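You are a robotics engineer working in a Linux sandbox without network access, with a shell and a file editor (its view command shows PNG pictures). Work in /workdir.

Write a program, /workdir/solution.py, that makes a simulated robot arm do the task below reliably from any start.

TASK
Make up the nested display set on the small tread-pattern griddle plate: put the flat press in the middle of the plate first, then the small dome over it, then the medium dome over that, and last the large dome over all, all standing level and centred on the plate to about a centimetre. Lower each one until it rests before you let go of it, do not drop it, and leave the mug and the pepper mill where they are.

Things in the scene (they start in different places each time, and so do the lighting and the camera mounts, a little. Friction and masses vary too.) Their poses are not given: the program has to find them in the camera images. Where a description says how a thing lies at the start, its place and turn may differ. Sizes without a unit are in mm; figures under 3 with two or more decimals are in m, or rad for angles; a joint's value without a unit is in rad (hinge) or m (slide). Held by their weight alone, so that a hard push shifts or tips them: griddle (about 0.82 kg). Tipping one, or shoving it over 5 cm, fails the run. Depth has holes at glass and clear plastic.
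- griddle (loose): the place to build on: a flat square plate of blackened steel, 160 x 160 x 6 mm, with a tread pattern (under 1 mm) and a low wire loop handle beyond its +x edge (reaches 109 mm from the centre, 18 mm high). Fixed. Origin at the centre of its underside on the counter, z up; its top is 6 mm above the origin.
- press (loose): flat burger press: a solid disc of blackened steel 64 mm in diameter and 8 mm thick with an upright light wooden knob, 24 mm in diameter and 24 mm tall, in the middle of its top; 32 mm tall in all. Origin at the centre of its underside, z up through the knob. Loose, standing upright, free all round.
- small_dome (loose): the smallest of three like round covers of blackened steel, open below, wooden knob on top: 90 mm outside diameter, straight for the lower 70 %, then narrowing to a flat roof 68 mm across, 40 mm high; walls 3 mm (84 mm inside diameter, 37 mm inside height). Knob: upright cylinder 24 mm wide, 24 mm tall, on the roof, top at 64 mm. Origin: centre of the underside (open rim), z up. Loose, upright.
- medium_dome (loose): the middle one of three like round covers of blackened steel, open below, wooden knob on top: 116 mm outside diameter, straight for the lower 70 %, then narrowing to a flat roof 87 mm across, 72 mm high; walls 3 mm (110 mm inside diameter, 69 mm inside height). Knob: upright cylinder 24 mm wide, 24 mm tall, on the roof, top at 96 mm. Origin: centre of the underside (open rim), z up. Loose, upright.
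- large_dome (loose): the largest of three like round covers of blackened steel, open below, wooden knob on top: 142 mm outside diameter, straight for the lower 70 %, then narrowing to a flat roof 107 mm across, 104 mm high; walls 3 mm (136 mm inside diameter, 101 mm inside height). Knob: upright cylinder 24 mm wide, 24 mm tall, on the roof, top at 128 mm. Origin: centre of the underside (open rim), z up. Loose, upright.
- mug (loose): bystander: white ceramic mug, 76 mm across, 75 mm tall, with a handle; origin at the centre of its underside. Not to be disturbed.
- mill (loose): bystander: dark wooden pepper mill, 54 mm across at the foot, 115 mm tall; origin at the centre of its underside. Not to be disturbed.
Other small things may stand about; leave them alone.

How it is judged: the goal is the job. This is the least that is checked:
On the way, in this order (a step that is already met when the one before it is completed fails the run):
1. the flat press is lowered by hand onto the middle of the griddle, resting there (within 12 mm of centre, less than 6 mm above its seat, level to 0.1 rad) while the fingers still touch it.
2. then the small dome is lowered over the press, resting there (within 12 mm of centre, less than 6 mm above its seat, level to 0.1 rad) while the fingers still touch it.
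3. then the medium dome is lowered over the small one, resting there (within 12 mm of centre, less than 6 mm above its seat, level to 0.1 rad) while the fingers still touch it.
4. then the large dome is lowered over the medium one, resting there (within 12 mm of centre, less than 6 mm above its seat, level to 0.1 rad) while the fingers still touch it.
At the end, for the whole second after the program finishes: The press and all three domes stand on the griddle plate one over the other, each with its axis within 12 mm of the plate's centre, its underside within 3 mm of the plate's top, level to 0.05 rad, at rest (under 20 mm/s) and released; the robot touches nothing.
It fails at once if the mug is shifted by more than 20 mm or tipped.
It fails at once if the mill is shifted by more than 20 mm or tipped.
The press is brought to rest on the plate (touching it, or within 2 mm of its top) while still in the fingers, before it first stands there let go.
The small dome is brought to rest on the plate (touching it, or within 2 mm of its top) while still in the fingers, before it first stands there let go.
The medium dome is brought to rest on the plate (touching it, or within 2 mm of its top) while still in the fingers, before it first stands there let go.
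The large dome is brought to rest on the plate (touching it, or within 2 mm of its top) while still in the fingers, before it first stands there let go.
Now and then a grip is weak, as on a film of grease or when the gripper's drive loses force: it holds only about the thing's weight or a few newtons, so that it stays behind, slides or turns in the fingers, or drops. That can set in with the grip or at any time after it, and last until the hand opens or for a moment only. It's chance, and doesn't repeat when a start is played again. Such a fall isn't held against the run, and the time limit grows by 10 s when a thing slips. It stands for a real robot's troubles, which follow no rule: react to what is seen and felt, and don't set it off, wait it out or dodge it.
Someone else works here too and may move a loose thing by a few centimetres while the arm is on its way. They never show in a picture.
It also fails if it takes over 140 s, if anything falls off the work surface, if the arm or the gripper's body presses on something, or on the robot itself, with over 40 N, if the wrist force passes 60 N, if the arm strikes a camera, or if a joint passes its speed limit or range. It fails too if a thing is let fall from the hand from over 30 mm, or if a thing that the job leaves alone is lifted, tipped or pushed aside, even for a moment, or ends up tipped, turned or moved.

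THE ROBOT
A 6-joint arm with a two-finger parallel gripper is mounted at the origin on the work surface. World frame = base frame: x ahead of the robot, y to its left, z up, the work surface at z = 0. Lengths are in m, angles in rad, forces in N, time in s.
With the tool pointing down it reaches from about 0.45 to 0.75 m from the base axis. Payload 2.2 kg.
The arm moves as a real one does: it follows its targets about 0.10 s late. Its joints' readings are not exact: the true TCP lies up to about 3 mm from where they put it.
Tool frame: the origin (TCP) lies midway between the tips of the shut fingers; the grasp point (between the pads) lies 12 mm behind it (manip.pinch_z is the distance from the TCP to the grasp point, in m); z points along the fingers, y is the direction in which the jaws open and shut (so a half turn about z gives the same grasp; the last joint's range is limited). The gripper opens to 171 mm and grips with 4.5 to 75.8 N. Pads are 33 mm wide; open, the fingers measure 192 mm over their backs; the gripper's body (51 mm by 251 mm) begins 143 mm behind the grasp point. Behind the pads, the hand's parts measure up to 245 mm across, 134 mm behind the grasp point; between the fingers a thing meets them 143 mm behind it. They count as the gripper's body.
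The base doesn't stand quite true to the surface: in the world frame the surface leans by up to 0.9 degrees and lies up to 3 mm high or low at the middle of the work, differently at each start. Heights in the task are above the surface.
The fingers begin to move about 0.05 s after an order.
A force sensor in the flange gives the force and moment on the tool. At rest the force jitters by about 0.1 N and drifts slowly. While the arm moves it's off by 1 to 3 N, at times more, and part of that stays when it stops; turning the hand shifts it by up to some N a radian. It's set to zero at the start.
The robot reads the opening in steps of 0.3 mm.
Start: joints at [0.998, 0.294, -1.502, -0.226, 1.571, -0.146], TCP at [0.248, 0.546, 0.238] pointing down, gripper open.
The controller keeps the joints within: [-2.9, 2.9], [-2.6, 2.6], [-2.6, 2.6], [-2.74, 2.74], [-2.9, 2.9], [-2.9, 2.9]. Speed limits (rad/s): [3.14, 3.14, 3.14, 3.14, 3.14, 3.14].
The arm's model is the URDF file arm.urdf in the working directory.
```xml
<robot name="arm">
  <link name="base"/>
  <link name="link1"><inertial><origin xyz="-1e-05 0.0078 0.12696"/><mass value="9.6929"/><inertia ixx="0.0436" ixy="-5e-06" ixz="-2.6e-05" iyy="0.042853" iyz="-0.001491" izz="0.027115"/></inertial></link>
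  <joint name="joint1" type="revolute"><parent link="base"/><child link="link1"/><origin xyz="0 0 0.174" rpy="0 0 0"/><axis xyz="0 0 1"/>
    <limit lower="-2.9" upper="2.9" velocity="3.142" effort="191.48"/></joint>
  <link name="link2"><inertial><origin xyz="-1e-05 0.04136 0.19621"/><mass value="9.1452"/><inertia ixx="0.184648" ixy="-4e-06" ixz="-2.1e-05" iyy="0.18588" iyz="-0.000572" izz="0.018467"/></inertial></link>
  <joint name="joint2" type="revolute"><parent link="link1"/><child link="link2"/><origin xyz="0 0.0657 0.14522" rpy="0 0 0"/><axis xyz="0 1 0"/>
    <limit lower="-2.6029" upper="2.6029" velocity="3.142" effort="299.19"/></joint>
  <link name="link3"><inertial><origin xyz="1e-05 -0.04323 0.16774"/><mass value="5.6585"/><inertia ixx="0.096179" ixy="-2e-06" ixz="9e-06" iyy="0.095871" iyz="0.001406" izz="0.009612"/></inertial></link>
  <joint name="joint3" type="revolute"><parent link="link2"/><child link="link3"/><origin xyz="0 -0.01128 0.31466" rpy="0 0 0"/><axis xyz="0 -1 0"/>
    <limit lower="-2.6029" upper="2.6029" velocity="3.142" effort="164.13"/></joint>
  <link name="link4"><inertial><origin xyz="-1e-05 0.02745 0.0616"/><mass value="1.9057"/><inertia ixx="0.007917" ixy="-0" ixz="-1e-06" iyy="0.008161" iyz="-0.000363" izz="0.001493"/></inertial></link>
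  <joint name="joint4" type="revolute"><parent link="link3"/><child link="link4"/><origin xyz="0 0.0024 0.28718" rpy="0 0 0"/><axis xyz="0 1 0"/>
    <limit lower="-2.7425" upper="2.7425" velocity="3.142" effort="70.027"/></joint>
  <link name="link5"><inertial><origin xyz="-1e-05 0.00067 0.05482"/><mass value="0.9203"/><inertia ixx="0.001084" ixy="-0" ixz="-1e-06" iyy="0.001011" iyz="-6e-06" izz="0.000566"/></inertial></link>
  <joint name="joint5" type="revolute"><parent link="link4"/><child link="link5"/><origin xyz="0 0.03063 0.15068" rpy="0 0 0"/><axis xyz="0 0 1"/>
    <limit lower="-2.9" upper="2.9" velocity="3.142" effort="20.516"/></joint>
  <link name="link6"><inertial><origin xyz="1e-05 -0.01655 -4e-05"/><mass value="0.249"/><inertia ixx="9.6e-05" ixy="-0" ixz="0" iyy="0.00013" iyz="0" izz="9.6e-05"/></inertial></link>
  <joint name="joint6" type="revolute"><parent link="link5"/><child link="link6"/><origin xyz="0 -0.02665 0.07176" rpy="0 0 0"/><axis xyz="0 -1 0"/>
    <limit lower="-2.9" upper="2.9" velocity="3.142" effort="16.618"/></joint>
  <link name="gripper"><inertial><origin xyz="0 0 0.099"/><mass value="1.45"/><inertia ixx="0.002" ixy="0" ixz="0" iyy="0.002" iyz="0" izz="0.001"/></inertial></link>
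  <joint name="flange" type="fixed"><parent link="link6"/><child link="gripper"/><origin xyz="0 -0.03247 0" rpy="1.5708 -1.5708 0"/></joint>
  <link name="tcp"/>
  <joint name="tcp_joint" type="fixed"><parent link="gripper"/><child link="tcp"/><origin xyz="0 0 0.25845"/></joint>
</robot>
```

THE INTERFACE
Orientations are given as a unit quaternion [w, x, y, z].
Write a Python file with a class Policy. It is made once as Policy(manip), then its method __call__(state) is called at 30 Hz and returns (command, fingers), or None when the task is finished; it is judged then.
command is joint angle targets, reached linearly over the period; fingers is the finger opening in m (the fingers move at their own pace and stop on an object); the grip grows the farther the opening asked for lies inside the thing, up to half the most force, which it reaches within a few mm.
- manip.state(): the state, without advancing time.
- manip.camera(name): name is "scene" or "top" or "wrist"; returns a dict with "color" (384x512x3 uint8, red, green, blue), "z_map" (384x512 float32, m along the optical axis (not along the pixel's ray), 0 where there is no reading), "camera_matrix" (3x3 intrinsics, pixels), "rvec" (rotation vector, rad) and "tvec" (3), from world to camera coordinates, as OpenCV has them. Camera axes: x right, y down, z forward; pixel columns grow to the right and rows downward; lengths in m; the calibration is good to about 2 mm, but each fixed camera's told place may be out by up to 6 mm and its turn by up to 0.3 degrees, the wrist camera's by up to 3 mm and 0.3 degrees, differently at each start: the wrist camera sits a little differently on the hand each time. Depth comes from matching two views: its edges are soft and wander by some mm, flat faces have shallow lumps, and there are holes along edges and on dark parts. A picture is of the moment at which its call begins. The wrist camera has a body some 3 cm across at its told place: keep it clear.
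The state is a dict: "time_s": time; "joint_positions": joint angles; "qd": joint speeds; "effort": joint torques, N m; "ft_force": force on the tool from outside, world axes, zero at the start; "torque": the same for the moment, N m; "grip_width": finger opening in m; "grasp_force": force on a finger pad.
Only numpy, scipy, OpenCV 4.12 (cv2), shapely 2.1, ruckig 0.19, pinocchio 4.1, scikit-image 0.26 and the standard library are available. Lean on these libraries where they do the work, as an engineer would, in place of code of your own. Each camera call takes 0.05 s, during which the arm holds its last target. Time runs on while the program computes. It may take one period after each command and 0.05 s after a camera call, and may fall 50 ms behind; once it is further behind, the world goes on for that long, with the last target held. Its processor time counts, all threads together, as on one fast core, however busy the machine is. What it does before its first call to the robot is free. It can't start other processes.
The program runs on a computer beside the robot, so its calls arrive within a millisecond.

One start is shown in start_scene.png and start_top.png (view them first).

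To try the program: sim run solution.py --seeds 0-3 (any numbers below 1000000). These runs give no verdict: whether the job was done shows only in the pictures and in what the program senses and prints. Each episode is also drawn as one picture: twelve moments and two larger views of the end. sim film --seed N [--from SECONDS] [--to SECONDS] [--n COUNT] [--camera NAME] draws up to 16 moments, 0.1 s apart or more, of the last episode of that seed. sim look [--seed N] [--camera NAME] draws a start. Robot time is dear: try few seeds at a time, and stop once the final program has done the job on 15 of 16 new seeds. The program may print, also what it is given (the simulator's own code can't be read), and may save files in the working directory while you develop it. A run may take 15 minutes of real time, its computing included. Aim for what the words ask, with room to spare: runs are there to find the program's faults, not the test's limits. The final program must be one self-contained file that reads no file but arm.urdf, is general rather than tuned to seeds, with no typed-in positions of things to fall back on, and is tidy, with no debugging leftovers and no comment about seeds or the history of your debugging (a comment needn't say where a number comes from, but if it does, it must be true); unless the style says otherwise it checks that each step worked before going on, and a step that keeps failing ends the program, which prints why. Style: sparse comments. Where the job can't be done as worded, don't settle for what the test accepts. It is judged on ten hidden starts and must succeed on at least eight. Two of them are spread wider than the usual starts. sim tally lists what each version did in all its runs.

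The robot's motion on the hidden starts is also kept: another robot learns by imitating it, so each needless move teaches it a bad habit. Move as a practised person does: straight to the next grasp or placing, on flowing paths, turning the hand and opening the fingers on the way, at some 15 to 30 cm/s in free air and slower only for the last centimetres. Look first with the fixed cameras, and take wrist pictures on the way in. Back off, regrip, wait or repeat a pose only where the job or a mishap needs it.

View /workdir/start_scene.png

View /workdir/start_top.png

```bash
cd /workdir; ls -la; sim --help; cat arm.urdf | head -50; nproc; python -V
```

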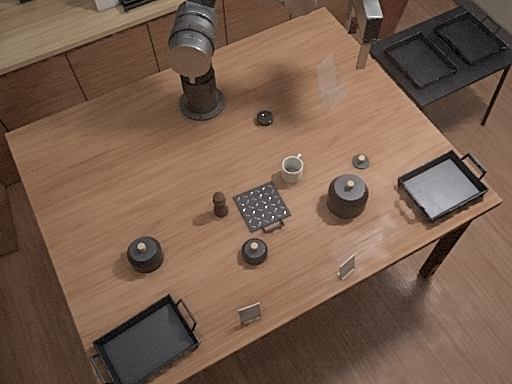

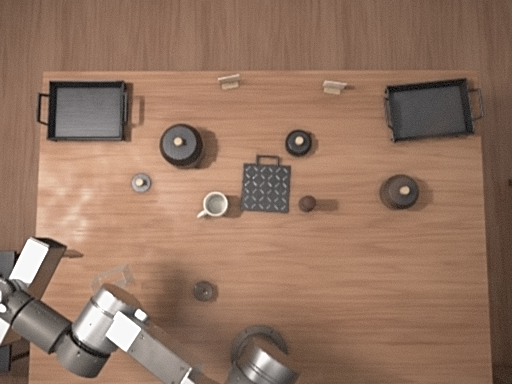

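```text
total 616
drwxr-xr-x  3 agent agent   4096 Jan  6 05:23 .
drwxr-xr-x 23 root  root    4096 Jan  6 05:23 ..
-rw-r--r--  1 agent agent   3069 Jan  1  1970 arm.urdf
drwxr-xr-x  2 agent agent   4096 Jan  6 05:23 pics
-rw-r--r--  1 agent agent 320022 Jan  1  1970 start_scene.png
-rw-r--r--  1 agent agent 288766 Jan  1  1970 start_top.png
usage: sim [-h] {run,look,film,tally} ...

positional arguments:
  {run,look,film,tally}

options:
  -h, --help            show this help message and exit
<robot name="arm">
  <link name="base"/>
  <link name="link1"><inertial><origin xyz="-1e-05 0.0078 0.12696"/><mass value="9.6929"/><inertia ixx="0.0436" ixy="-5e-06" ixz="-2.6e-05" iyy="0.042853" iyz="-0.001491" izz="0.027115"/></inertial></link>
  <joint name="joint1" type="revolute"><parent link="base"/><child link="link1"/><origin xyz="0 0 0.174" rpy="0 0 0"/><axis xyz="0 0 1"/>
    <limit lower="-2.9" upper="2.9" velocity="3.142" effort="191.48"/></joint>
  <link name="link2"><inertial><origin xyz="-1e-05 0.04136 0.19621"/><mass value="9.1452"/><inertia ixx="0.184648" ixy="-4e-06" ixz="-2.1e-05" iyy="0.18588" iyz="-0.000572" izz="0.018467"/></inertial></link>
  <joint name="joint2" type="revolute"><parent link="link1"/><child link="link2"/><origin xyz="0 0.0657 0.14522" rpy="0 0 0"/><axis xyz="0 1 0"/>
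    <limit lower="-2.6029" upper="2.6029" velocity="3.142" effort="299.19"/></joint>
  <link name="link3"><inertial><origin xyz="1e-05 -0.04323 0.16774"/><mass value="5.6585"/><inertia ixx="0.096179" ixy="-2e-06" ixz="9e-06" iyy="0.095871" iyz="0.001406" izz="0.009612"/></inertial></link>
  <joint name="joint3" type="revolute"><parent link="link2"/><child link="link3"/><origin xyz="0 -0.01128 0.31466" rpy="0 0 0"/><axis xyz="0 -1 0"/>
    <limit lower="-2.6029" upper="2.6029" velocity="3.142" effort="164.13"/></joint>
  <link name="link4"><inertial><origin xyz="-1e-05 0.02745 0.0616"/><mass value="1.9057"/><inertia ixx="0.007917" ixy="-0" ixz="-1e-06" iyy="0.008161" iyz="-0.000363" izz="0.001493"/></inertial></link>
  <joint name="joint4" type="revolute"><parent link="link3"/><child link="link4"/><origin xyz="0 0.0024 0.28718" rpy="0 0 0"/><axis xyz="0 1 0"/>
    <limit lower="-2.7425" upper="2.7425" velocity="3.142" effort="70.027"/></joint>
  <link name="link5"><inertial><origin xyz="-1e-05 0.00067 0.05482"/><mass value="0.9203"/><inertia ixx="0.001084" ixy="-0" ixz="-1e-06" iyy="0.001011" iyz="-6e-06" izz="0.000566"/></inertial></link>
  <joint name="joint5" type="revolute"><parent link="link4"/><child link="link5"/><origin xyz="0 0.03063 0.15068" rpy="0 0 0"/><axis xyz="0 0 1"/>
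    <limit lower="-2.9" upper="2.9" velocity="3.142" effort="20.516"/></joint>
  <link name="link6"><inertial><origin xyz="1e-05 -0.01655 -4e-05"/><mass value="0.249"/><inertia ixx="9.6e-05" ixy="-0" ixz="0" iyy="0.00013" iyz="0" izz="9.6e-05"/></inertial></link>
  <joint name="joint6" type="revolute"><parent link="link5"/><child link="link6"/><origin xyz="0 -0.02665 0.07176" rpy="0 0 0"/><axis xyz="0 -1 0"/>
    <limit lower="-2.9" upper="2.9" velocity="3.142" effort="16.618"/></joint>
  <link name="gripper"><inertial><origin xyz="0 0 0.099"/><mass value="1.45"/><inertia ixx="0.002" ixy="0" ixz="0" iyy="0.002" iyz="0" izz="0.001"/></inertial></link>
  <joint name="flange" type="fixed"><parent link="link6"/><child link="gripper"/><origin xyz="0 -0.03247 0" rpy="1.5708 -1.5708 0"/></joint>
  <link name="tcp"/>
  <joint name="tcp_joint" type="fixed"><parent link="gripper"/><child link="tcp"/><origin xyz="0 0 0.25845"/></joint>
</robot>4
Python 3.13.15
```

```bash
cd /workdir; for c in run look film tally; do sim $c --help; done; ls pics; for s in 1 2 3 4 5 6; do sim look --seed $s --camera top; done; sim look --seed 1 --camera wrist; ls pics
```

```text
usage: sim run [-h] [--seeds SEEDS] [--film] program

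positional arguments:
  program

options:
  -h, --help     show this help message and exit
  --seeds SEEDS
  --film
usage: sim look [-h] [--seed SEED] [--camera CAMERA]

options:
  -h, --help       show this help message and exit
  --seed SEED
  --camera CAMERA
usage: sim film [-h] [--seed SEED] [--from START] [--to STOP] [--n N]
                [--camera CAMERA]

options:
  -h, --help       show this help message and exit
  --seed SEED
  --from START
  --to STOP
  --n N
  --camera CAMERA
usage: sim tally [-h] [program]

positional arguments:
  program

options:
  -h, --help  show this help message and exit
picture: /workdir/pics/look_1.png
picture: /workdir/pics/look_2.png
picture: /workdir/pics/look_3.png
picture: /workdir/pics/look_4.png
picture: /workdir/pics/look_5.png
picture: /workdir/pics/look_6.png
picture: /workdir/pics/look_7.png
look_1.png
look_2.png
look_3.png
look_4.png
look_5.png
look_6.png
look_7.png
```

```bash
cd /workdir; python -c "
import cv2,numpy as np
im=[cv2.imread(f'pics/look_{i}.png') for i in range(1,8)]
print([i.shape for i in im])
cv2.imwrite('m.png',np.vstack([np.hstack(im[:3]),np.hstack(im[3:6])]))"
```

View /workdir/m.png

View /workdir/pics/look_7.png

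```text
[(384, 512, 3), (384, 512, 3), (384, 512, 3), (384, 512, 3), (384, 512, 3), (384, 512, 3), (384, 512, 3)]
```

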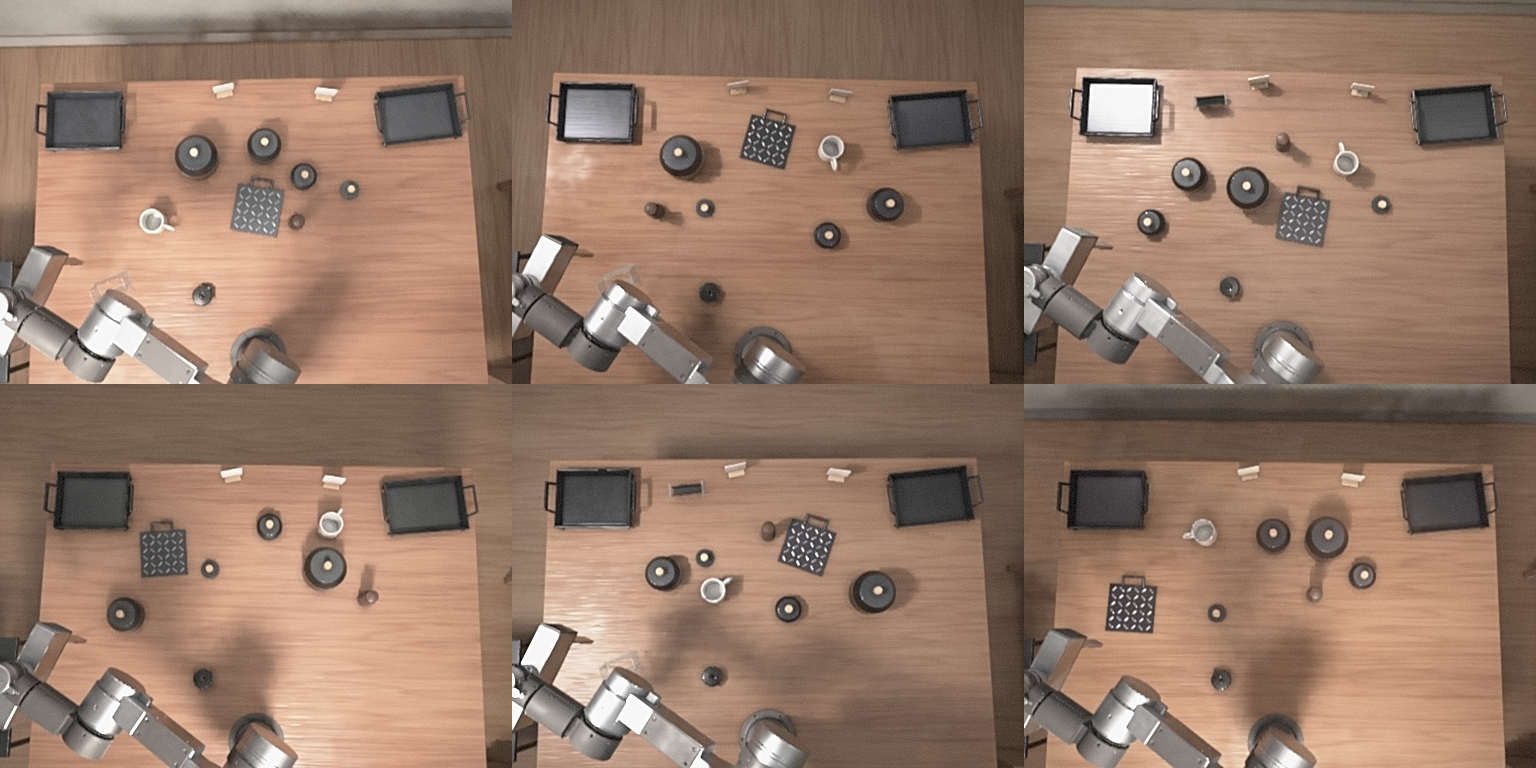

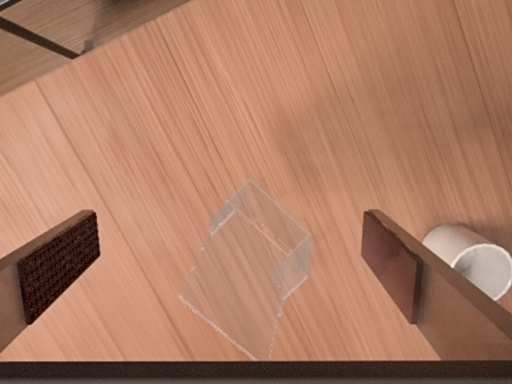

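```bash
cd /workdir; mkdir -p data; cat > cap.py <<'E'
import pickle,numpy as np,os,time
class Policy:
    def __init__(s,m): s.m=m
    def __call__(s,st):
        d={n:s.m.camera(n) for n in ('top','scene','wrist')}
        d['st']=st
        k=len(os.listdir('/workdir/data'))
        pickle.dump(d,open(f'/workdir/data/s{k}_{os.getpid()}.pkl','wb'))
        print(st, s.m.pinch_z, [a for a in dir(s.m) if a[0]!='_'])
        return None
E
time sim run cap.py --seeds 0-7; ls data
```

```text
seed 0: ran (1.45 s)
  peaks (forces smoothed over 0.04 s; joint_speed as a share of its limit): {'wrist_N': 0.11, 'joint_speed': 0.0}
  printed:
    {'time_s': 0.0, 'joint_positions': array([ 0.99768594,  0.30221934, -1.50239796, -0.22041454,  1.57092254,
           -0.14630467]), 'qd': array([-0.00179044, -0.00037559, -0.00090125, -0.00147185, -0.00308074,
            0.00015946]), 'effort': array([-1.19237406e-01, -4.39442344e+01,  3.03094944e+01, -6.28100459e+00,
           -5.07993193e-02,  1.16077318e-02]), 'ft_force': array([0., 0., 0.]), 'torque': array([-3.92222105e-05, -5.51869032e-04,  3.33831317e-04]), 'grasp_force': 0.0, 'grip_width': 0.17135299999999998} 0.0115 ['Unreachable', 'camera', 'pinch_z', 'state']
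seed 1: ran (1.45 s)
  peaks (forces smoothed over 0.04 s; joint_speed as a share of its limit): {'wrist_N': 0.09, 'joint_speed': 0.0}
  printed:
    {'time_s': 0.0, 'joint_positions': array([ 0.99783757,  0.29433777, -1.50240856, -0.22030781,  1.57098767,
           -0.14629936]), 'qd': array([-0.00322702,  0.00015513, -0.00052186, -0.00049018, -0.00067321,
            0.00092847]), 'effort': array([-4.52006926e-01, -4.60285346e+01,  3.04803050e+01, -6.39069792e+00,
           -3.19935515e-02,  2.68930018e-02]), 'ft_force': array([0., 0., 0.]), 'torque': array([0.00639648, 0.00426407, 0.00241026]), 'grasp_force': 0.0, 'grip_width': 0.17135299999999998} 0.0115 ['Unreachable', 'camera', 'pinch_z', 'state']
seed 2: ran (1.45 s)
  peaks (forces smoothed over 0.04 s; joint_speed as a share of its limit): {'wrist_N': 0.31, 'joint_speed': 0.0}
  printed:
    {'time_s': 0.0, 'joint_positions': array([ 0.99767879,  0.30220349, -1.51233201, -0.2203297 ,  1.57091005,
           -0.14629745]), 'qd': array([-0.00371342,  0.00417129, -0.0051061 ,  0.00518915, -0.00075123,
           -0.00116179]), 'effort': array([ 6.09784885e-02, -4.38566953e+01,  2.75674783e+01, -6.33826336e+00,
           -3.72603478e-02, -2.06930149e-02]), 'ft_force': array([0., 0., 0.]), 'torque': array([-9.81931621e-05,  9.29268199e-04,  7.00755064e-04]), 'grasp_force': 0.0, 'grip_width': 0.17135299999999998} 0.0115 ['Unreachable', 'camera', 'pinch_z', 'state']
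seed 3: ran (1.45 s)
  peaks (forces smoothed over 0.04 s; joint_speed as a share of its limit): {'wrist_N': 0.08, 'joint_speed': 0.0}
  printed:
    {'time_s': 0.0, 'joint_positions': array([ 0.99751399,  0.30225404, -1.50239922, -0.22042848,  1.57079673,
           -0.14630018]), 'qd': array([-3.23409689e-03,  9.86588847e-04,  1.17933823e-03,  5.79053614e-05,
           -2.48927495e-03, -4.90716898e-04]), 'effort': array([ 6.57019664e-01, -4.42323489e+01,  3.02565159e+01, -6.23594901e+00,
            1.24107582e-02, -4.09984846e-03]), 'ft_force': array([0., 0., 0.]), 'torque': array([-0.00503559,  0.00078871,  0.00383876]), 'grasp_force': 0.0, 'grip_width': 0.17135299999999998} 0.0115 ['Unreachable', 'camera', 'pinch_z', 'state']
seed 4: ran (1.45 s)
  peaks (forces smoothed over 0.04 s; joint_speed as a share of its limit): {'wrist_N': 0.09, 'joint_speed': 0.0}
  printed:
    {'time_s': 0.0, 'joint_positions': array([ 0.99778416,  0.29433791, -1.50240755, -0.22030587,  1.57093299,
           -0.14630019]), 'qd': array([-3.04255267e-03,  8.16741731e-05,  8.24388106e-04, -9.93750689e-04,
           -2.62325018e-03,  2.33426981e-04]), 'effort': array([-2.83669384e-01, -4.60949194e+01,  3.04552027e+01, -6.38328493e+00,
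           -8.09828226e-02, -1.57614672e-02]), 'ft_force': array([0., 0., 0.]), 'torque': array([ 0.00089328, -0.00167072,  0.00781815]), 'grasp_force': 0.0, 'grip_width': 0.17135299999999998} 0.0115 ['Unreachable', 'camera', 'pinch_z', 'state']
seed 5: ran (1.45 s)
  peaks (forces smoothed over 0.04 s; joint_speed as a share of its limit): {'wrist_N': 0.1, 'joint_speed': 0.0}
  printed:
    {'time_s': 0.0, 'joint_positions': array([ 0.9977483 ,  0.302246  , -1.50240033, -0.22042585,  1.57095903,
           -0.14630315]), 'qd': array([-2.32098857e-03,  1.44162671e-03, -1.28068491e-05, -1.08848126e-03,
           -1.37284626e-03,  8.63375593e-05]), 'effort': array([-9.95659288e-02, -4.42322355e+01,  3.02430938e+01, -6.24750900e+00,
           -8.23927477e-02,  1.34907210e-02]), 'ft_force': array([0., 0., 0.]), 'torque': array([-0.00752412, -0.00264632, -0.00064191]), 'grasp_force': 0.0, 'grip_width': 0.17135299999999998} 0.0115 ['Unreachable', 'camera', 'pinch_z', 'state']
seed 6: ran (1.45 s)
  peaks (forces smoothed over 0.04 s; joint_speed as a share of its limit): {'wrist_N': 0.11, 'joint_speed': 0.0}
  printed:
    {'time_s': 0.0, 'joint_positions': array([ 0.99785317,  0.30214469, -1.50240192, -0.22039038,  1.57099544,
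           -0.14629898]), 'qd': array([-0.00336268,  0.00136724,  0.00071026, -0.00088932, -0.00246761,
            0.00042301]), 'effort': array([-4.66690083e-01, -4.36185415e+01,  3.03870386e+01, -6.27040136e+00,
           -3.35905095e-02,  1.29708110e-02]), 'ft_force': array([0., 0., 0.]), 'torque': array([ 0.00093063, -0.00503526,  0.003472  ]), 'grasp_force': 0.0, 'grip_width': 0.17135299999999998} 0.0115 ['Unreachable', 'camera', 'pinch_z', 'state']
seed 7: ran (1.45 s)
  peaks (forces smoothed over 0.04 s; joint_speed as a share of its limit): {'wrist_N': 0.09, 'joint_speed': 0.0}
  printed:
    {'time_s': 0.0, 'joint_positions': array([ 0.9976444 ,  0.30227186, -1.50239983, -0.22033808,  1.57089994,
           -0.1463022 ]), 'qd': array([-0.00319014,  0.0001792 ,  0.00089401, -0.00090566, -0.00079824,
           -0.00079603]), 'effort': array([ 2.33486790e-01, -4.42814360e+01,  3.02245492e+01, -6.19797659e+00,
           -4.98389728e-02, -4.00453544e-02]), 'ft_force': array([0., 0., 0.]), 'torque': array([ 0.00593367, -0.00206823, -0.00547859]), 'grasp_force': 0.0, 'grip_width': 0.17135299999999998} 0.0115 ['Unreachable', 'camera', 'pinch_z', 'state']
8 run
s0_1360.pkl
s1_1364.pkl
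s2_1358.pkl
s3_1356.pkl
s4_1915.pkl
s5_1921.pkl
s6_1918.pkl
s7_1924.pkl

real	0m8.531s
user	0m0.038s
sys	0m0.000s
```

```bash
cd /workdir; cat > an.py <<'E'
import pickle,glob,numpy as np,cv2,pinocchio as pin
np.set_printoptions(precision=4,suppress=True,linewidth=150)
M=pin.buildModelFromUrdf('arm.urdf');D=M.createData();F=M.getFrameId('tcp')
def cloud(c):
    K=c['camera_matrix'];R=cv2.Rodrigues(np.array(c['rvec']))[0];t=np.ravel(c['tvec'])
    v,u=np.mgrid[:384,:512];z=c['z_map']
    P=np.dstack([(u-K[0,2])/K[0,0]*z,(v-K[1,2])/K[1,1]*z,z])
    return (P-t)@R,R,-R.T@t
rows=[]
for i,f in enumerate(sorted(glob.glob('data/s*.pkl'))):
    d=pickle.load(open(f,'rb'))
    pin.framesForwardKinematics(M,D,d['st']['joint_positions']);T=D.oMf[F]
    row=[]
    for n in ('top','scene','wrist'):
        P,R,o=cloud(d[n])
        if i<3:
            print(n,d[n]['camera_matrix'].ravel(),o,R[2])
            if n=='wrist': print(T.rotation.T@(o-T.translation),T.rotation.T@R.T, T)
        h=cv2.applyColorMap(np.clip((P[...,2]+.02)/.16*255,0,255).astype('u1'),cv2.COLORMAP_TURBO);h[d[n]['z_map']==0]=0
        row.append(h)
    rows.append(np.hstack(row))
cv2.imwrite('m.png',np.vstack(rows[:3]))
E
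python an.py
```

View /workdir/m.png

```text
top [461.5321   0.     254.5101   0.     461.5321 193.9136   0.       0.       1.    ] [0.3408 0.0088 1.5705] [ 0.1263 -0.0081 -0.992 ]
scene [510.7673   0.     265.1477   0.     510.7673 195.7647   0.       0.       1.    ] [ 1.3316 -0.4434  1.6223] [-0.4334  0.2411 -0.8683]
wrist [382.3179   0.     252.7689   0.     382.3179 192.6555   0.       0.       1.    ] [0.2925 0.6139 0.4636] [-0.1065 -0.2276 -0.9679]
[ 0.0806  0.0122 -0.238 ] [[-0.0007 -0.9735 -0.2288]
 [ 1.     -0.0009  0.0007]
 [-0.0009 -0.2288  0.9735]]   R =
  0.413835   0.910262 -0.0127916
  0.910058  -0.414017  -0.019604
-0.0231407 -0.0035283  -0.999726
  p = 0.244951 0.540888 0.227625

top [461.5321   0.     254.5101   0.     461.5321 193.9136   0.       0.       1.    ] [0.3346 0.0015 1.5674] [ 0.1148  0.0111 -0.9933]
scene [510.7673   0.     265.1477   0.     510.7673 195.7647   0.       0.       1.    ] [ 1.3108 -0.449   1.6342] [-0.4214  0.2396 -0.8747]
wrist [382.3179   0.     252.7689   0.     382.3179 192.6555   0.       0.       1.    ] [0.2934 0.6151 0.4693] [-0.1013 -0.2196 -0.9703]
[ 0.0806  0.0122 -0.2379] [[-0.0007 -0.9734 -0.2289]
 [ 1.     -0.0009  0.0007]
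 [-0.0009 -0.2289  0.9734]]   R =
   0.414081    0.910211 -0.00728696
   0.910143    -0.41414  -0.0112795
 -0.0132846 -0.00196155    -0.99991
  p = 0.247184 0.544101 0.232539

top [461.5321   0.     254.5101   0.     461.5321 193.9136   0.       0.       1.    ] [0.3529 0.0094 1.5683] [ 0.1136  0.001  -0.9935]
scene [510.7673   0.     265.1477   0.     510.7673 195.7647   0.       0.       1.    ] [ 1.3392 -0.4528  1.5915] [-0.447   0.2589 -0.8563]
wrist [382.3179   0.     252.7689   0.     382.3179 192.6555   0.       0.       1.    ] [0.2926 0.6142 0.4746] [-0.0973 -0.2132 -0.9722]
[ 0.0806  0.0122 -0.2379] [[-0.0007 -0.9734 -0.2289]
 [ 1.     -0.0009  0.0007]
 [-0.0009 -0.2289  0.9734]]   R =
   0.413827     0.91035 -0.00322287
   0.910339   -0.413838 -0.00463587
-0.00555401 -0.00101545   -0.999984
  p = 0.247296  0.54474  0.23719
```

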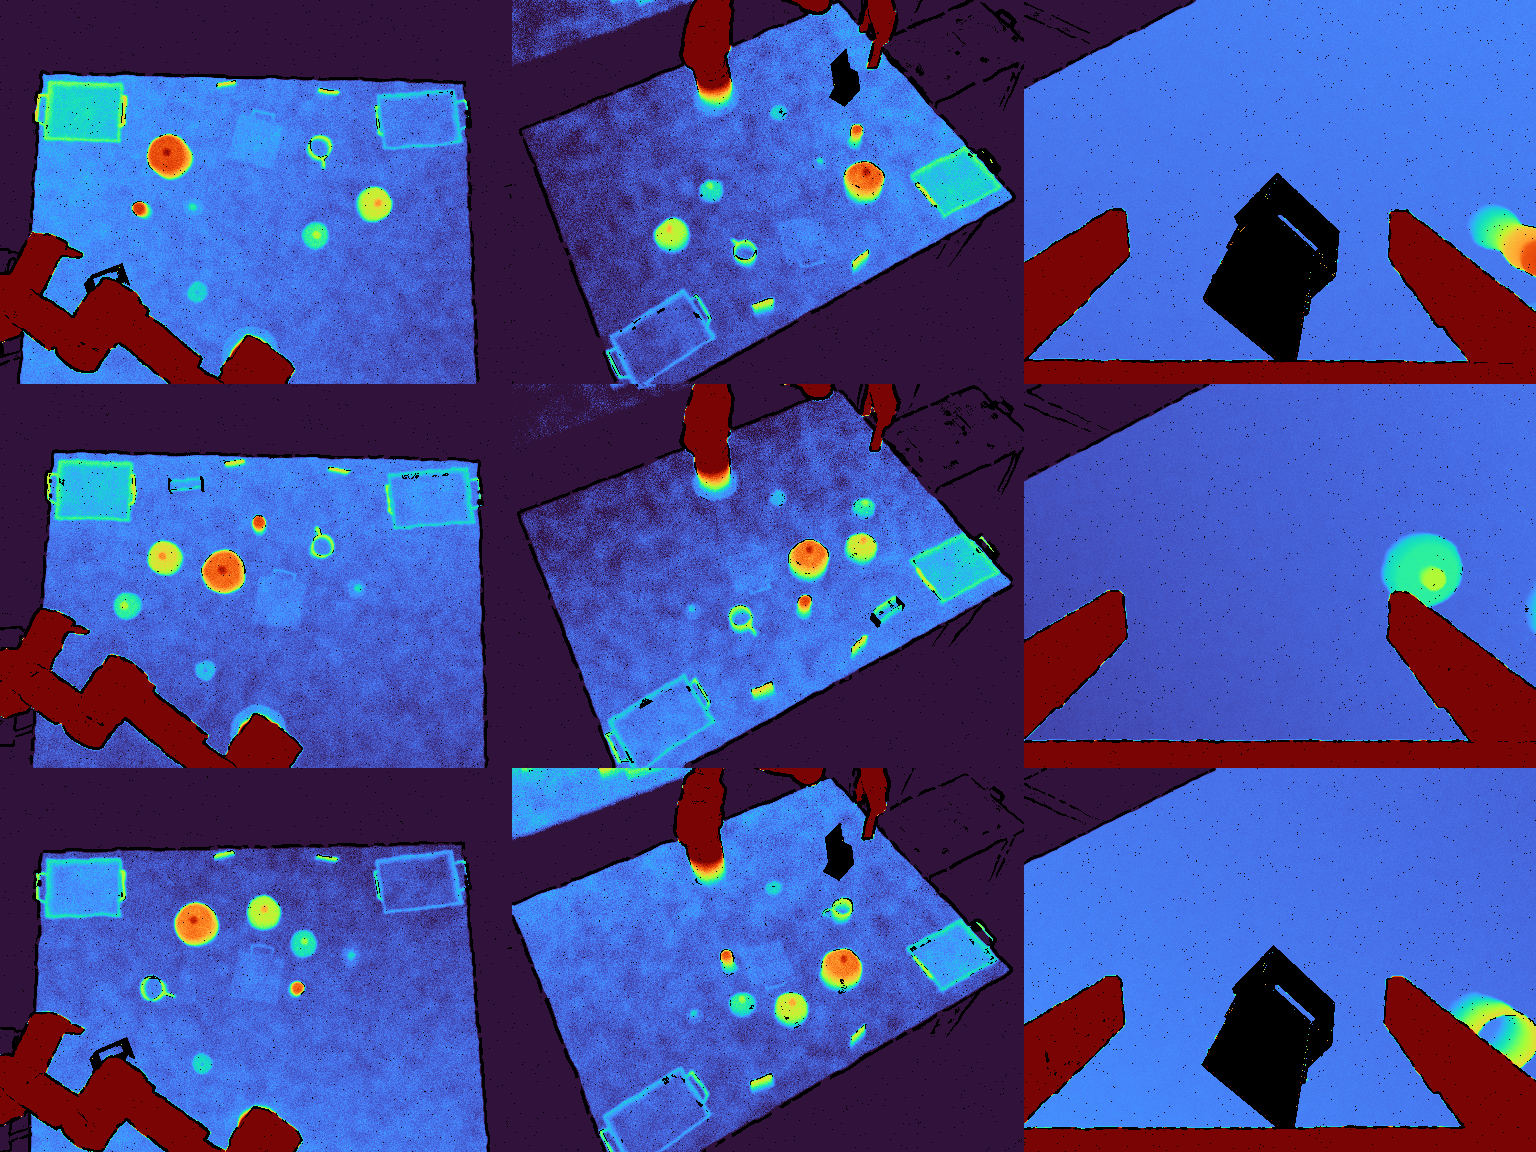

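```bash
cd /workdir; cat > an2.py <<'E'
import pickle,glob,numpy as np,cv2
rows=[]
for i,f in enumerate(sorted(glob.glob('data/s*.pkl'))):
    d=pickle.load(open(f,'rb'));row=[]
    for n in ('top','scene'):
        c=d[n];K=c['camera_matrix']
        x,y=np.meshgrid(np.arange(.85,.25,-.003),np.arange(.65,-.65,-.003),indexing='ij')
        uv=cv2.projectPoints(np.dstack([x,y,0*x]).reshape(-1,3),c['rvec'],c['tvec'],K,None)[0].reshape(*x.shape,2).astype('f4')
        im=cv2.remap(c['color'],uv,None,cv2.INTER_LINEAR)
        g=im.astype('f4');w=(g[...,0]-g[...,2])/(g[...,0]+g[...,2]+20)
        row+=[im[...,::-1],cv2.cvtColor(np.clip(w*700+30,0,255).astype('u1'),cv2.COLOR_GRAY2BGR)]
    rows.append(np.hstack(row))
cv2.imwrite('m.png',np.vstack(rows))
E
python an2.py
```

View /workdir/m.png

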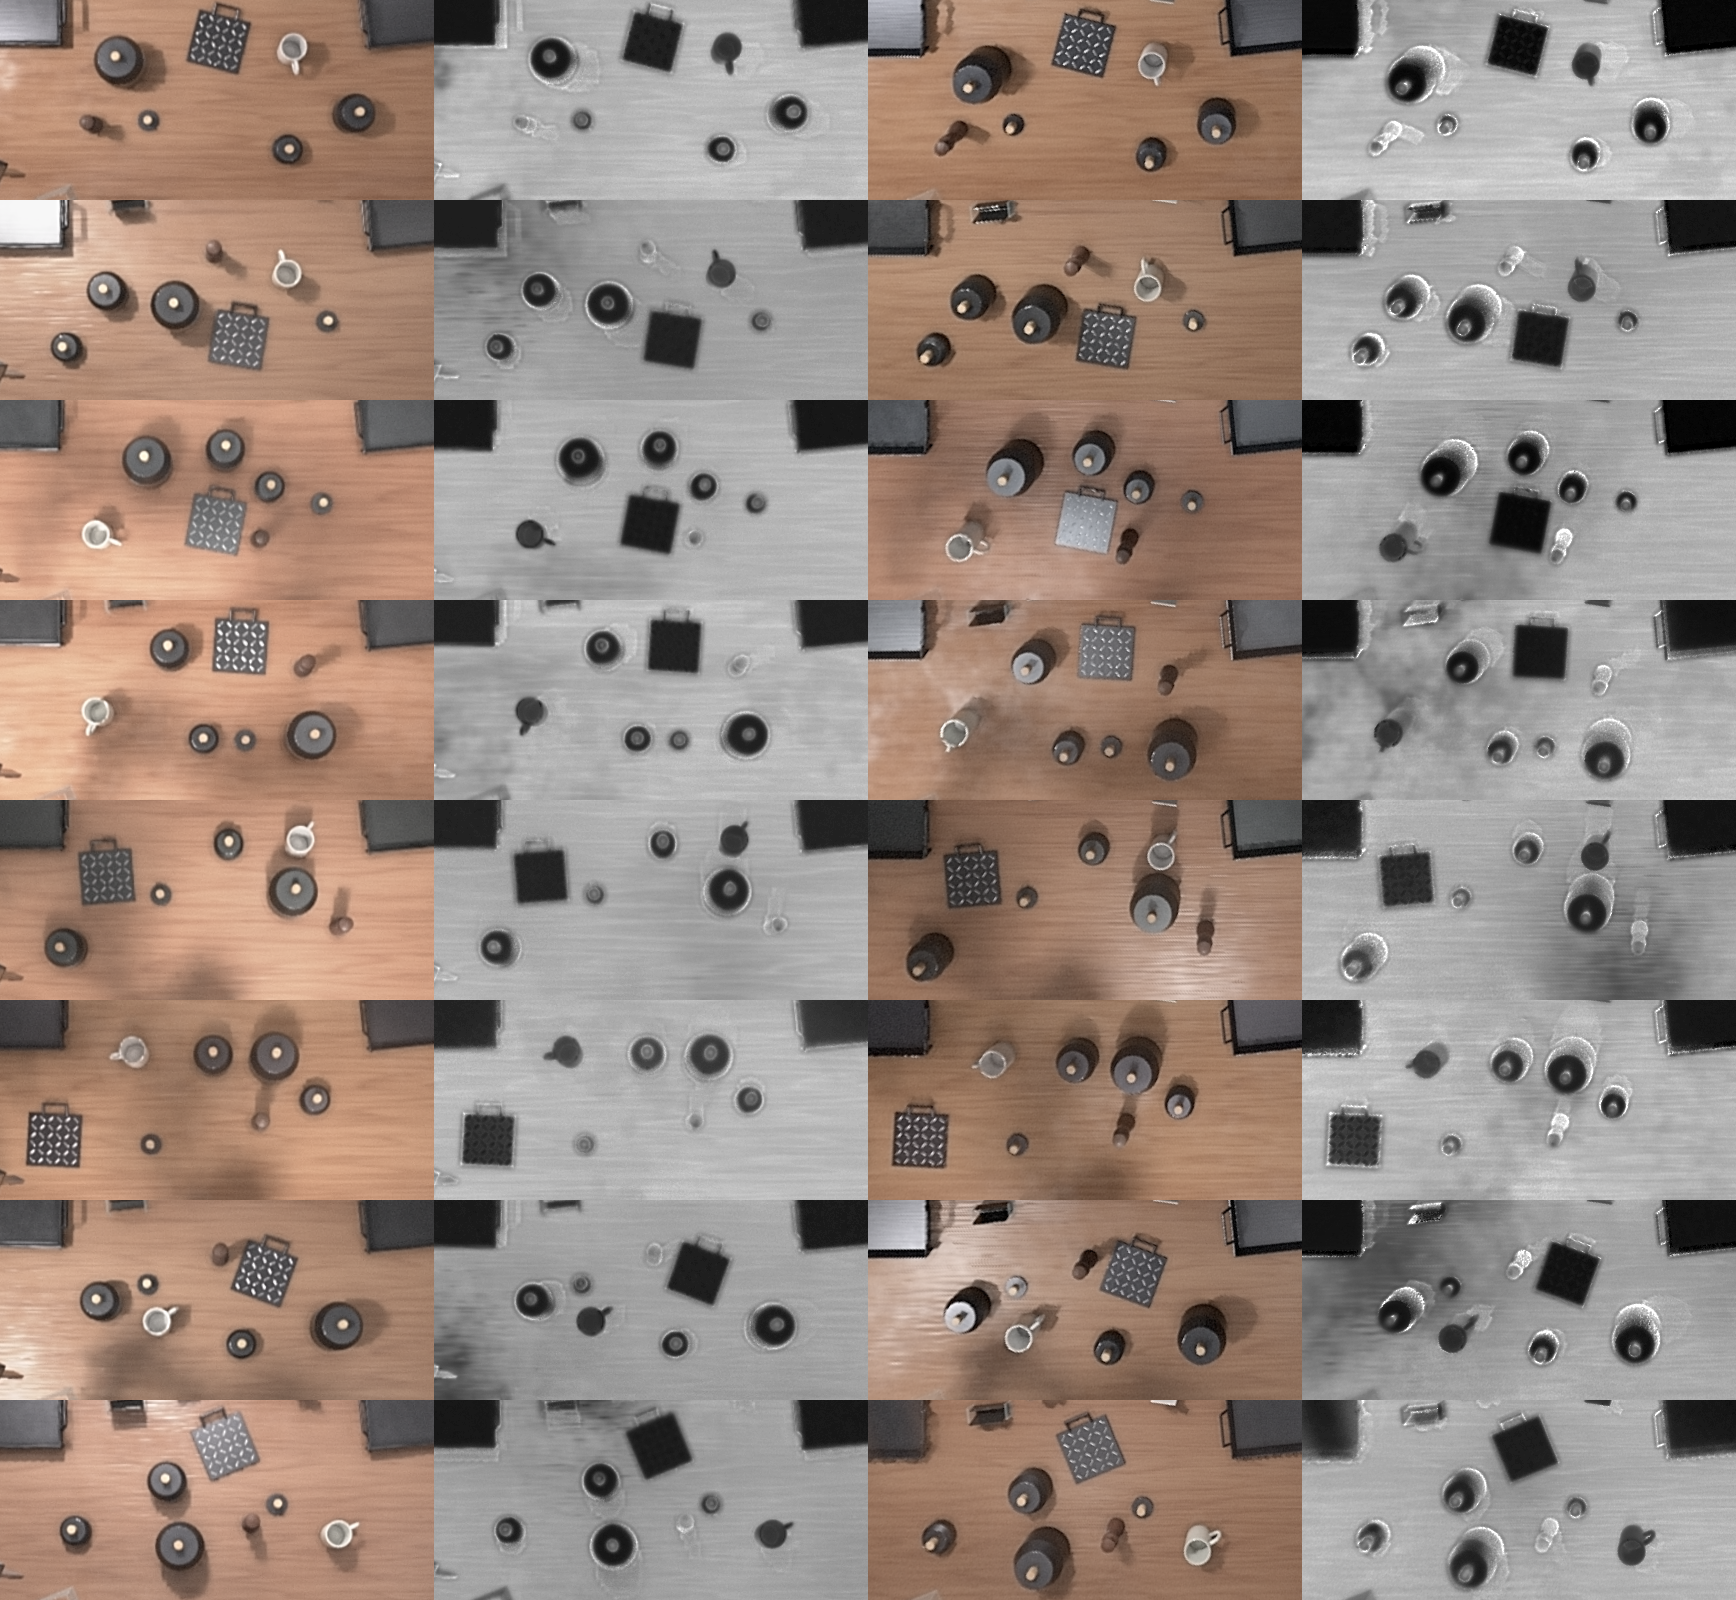

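```bash
cd /workdir; cat > probe.py <<'E'
import pickle,numpy as np,cv2,pinocchio as pin,os
M=pin.buildModelFromUrdf('arm.urdf');D=M.createData();F=M.getFrameId('tcp')
def fk(q):
    pin.framesForwardKinematics(M,D,q);return D.oMf[F].copy()
def ik(p,q):
    a=p[3];R=np.array([[np.cos(a),np.sin(a),0],[np.sin(a),-np.cos(a),0],[0,0,-1]])
    for _ in range(4):
        T=fk(q);e=np.r_[p[:3]-T.translation,pin.log3(R@T.rotation.T)]
        q=q+np.linalg.solve(pin.computeFrameJacobian(M,D,q,F,pin.LOCAL_WORLD_ALIGNED),e)
    return q
def px(c,u,v,z):
    R=cv2.Rodrigues(c['rvec'])[0];o=-R.T@c['tvec'].ravel();d=R.T@np.linalg.solve(c['camera_matrix'],[u,v,1.]);return o+d*(z-o[2])/d[2]
class Policy:
    def __init__(s,m): s.m=m;s.g=s.run();s.log=[];s.pics=[];s.w=.07
    def __call__(s,st):
        s.st=st
        q=next(s.g,None)
        if q is None:
            pickle.dump((s.log,s.pics),open('/workdir/probe.pkl','wb'));return None
        s.log.append((st,q.copy(),s.p.copy(),s.w));return q,s.w
    def go(s,p,T,stop=None):
        p0=s.p.copy();n=int(T*30)
        for i in range(1,n+1):
            u=i/n
            s.p=p0+(np.array(p)-p0)*(u if stop else u**3*(10-15*u+6*u*u));s.q=ik(s.p,s.q);yield s.q
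            if stop and stop():return
    def pic(s,n='wrist'): s.pics.append((s.m.state(),s.m.camera(n)))
    def run(s):
        c=s.m.camera('top');s.q=s.st['joint_positions'];T=fk(s.q);s.p=np.r_[T.translation,np.arctan2(T.rotation[1,0],T.rotation[0,0])]
        G=px(c,266.5,188,.006)
        for (u,v,H) in ((140,182,.032),(178,141,.128)):
            P=px(c,u,v,H);a=np.arctan2(P[1],P[0]);s.w=.07
            yield from s.go([P[0],P[1],.2,a],2);s.pic()
            yield from s.go(s.p,.5);s.pic()
            yield from s.go([P[0],P[1],H+.02,a],1);s.pic()
            yield from s.go([P[0],P[1],H-.018,a],.7);yield from s.go(s.p,.3);s.pic()
            s.w=.012;yield from s.go(s.p,1);s.pic()
            z=H+.12
            yield from s.go([P[0],P[1],z,a],1);s.pic()
            b=np.arctan2(G[1],G[0])
            yield from s.go([G[0],G[1]+.13,z,b],1.2);s.pic()
            yield from s.go([G[0],G[1],z,b],.8);s.pic()
            yield from s.go([G[0],G[1],H+.005,b],1);yield from s.go(s.p,.3);s.pic()
            f0=s.st['ft_force'][2]
            yield from s.go([G[0],G[1],H-.025,b],2,lambda:s.st['ft_force'][2]>f0+4)
            yield from s.go(s.p,.6)
            s.w=.07;yield from s.go(s.p,.6)
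            yield from s.go([G[0],G[1],.2,b],1);s.pic()
E
sim run probe.py --seeds 0
cat > pl.py <<'E'
import pickle,numpy as np,cv2
from probe import fk
np.set_printoptions(precision=1,suppress=True,linewidth=200)
log,pics=pickle.load(open('probe.pkl','rb'))
t=np.array([l[0]['time_s'] for l in log]);P=np.array([l[2][:3] for l in log]);Q=np.array([l[1] for l in log])
for i,(st,q,p,w) in enumerate(log):
    if i%3: continue
    tt=st['time_s']-.1-1/30
    qd=np.array([np.interp(tt,t,Q[:,k]) for k in range(6)])
    x=fk(st['joint_positions']).translation
    print('%.2f'%st['time_s'],p[:3]*1e3,(x-fk(qd).translation)*1e3,(st['joint_positions']-qd)*1e3,st['ft_force'],'%.1f %.1f'%(st['grip_width']*1e3,st['grasp_force']))
im=[c['color'][...,::-1] for s,c in pics]
cv2.imwrite('m.png',np.vstack([np.hstack(im[i:i+4]) for i in range(0,20,4)]))
E
python pl.py
```

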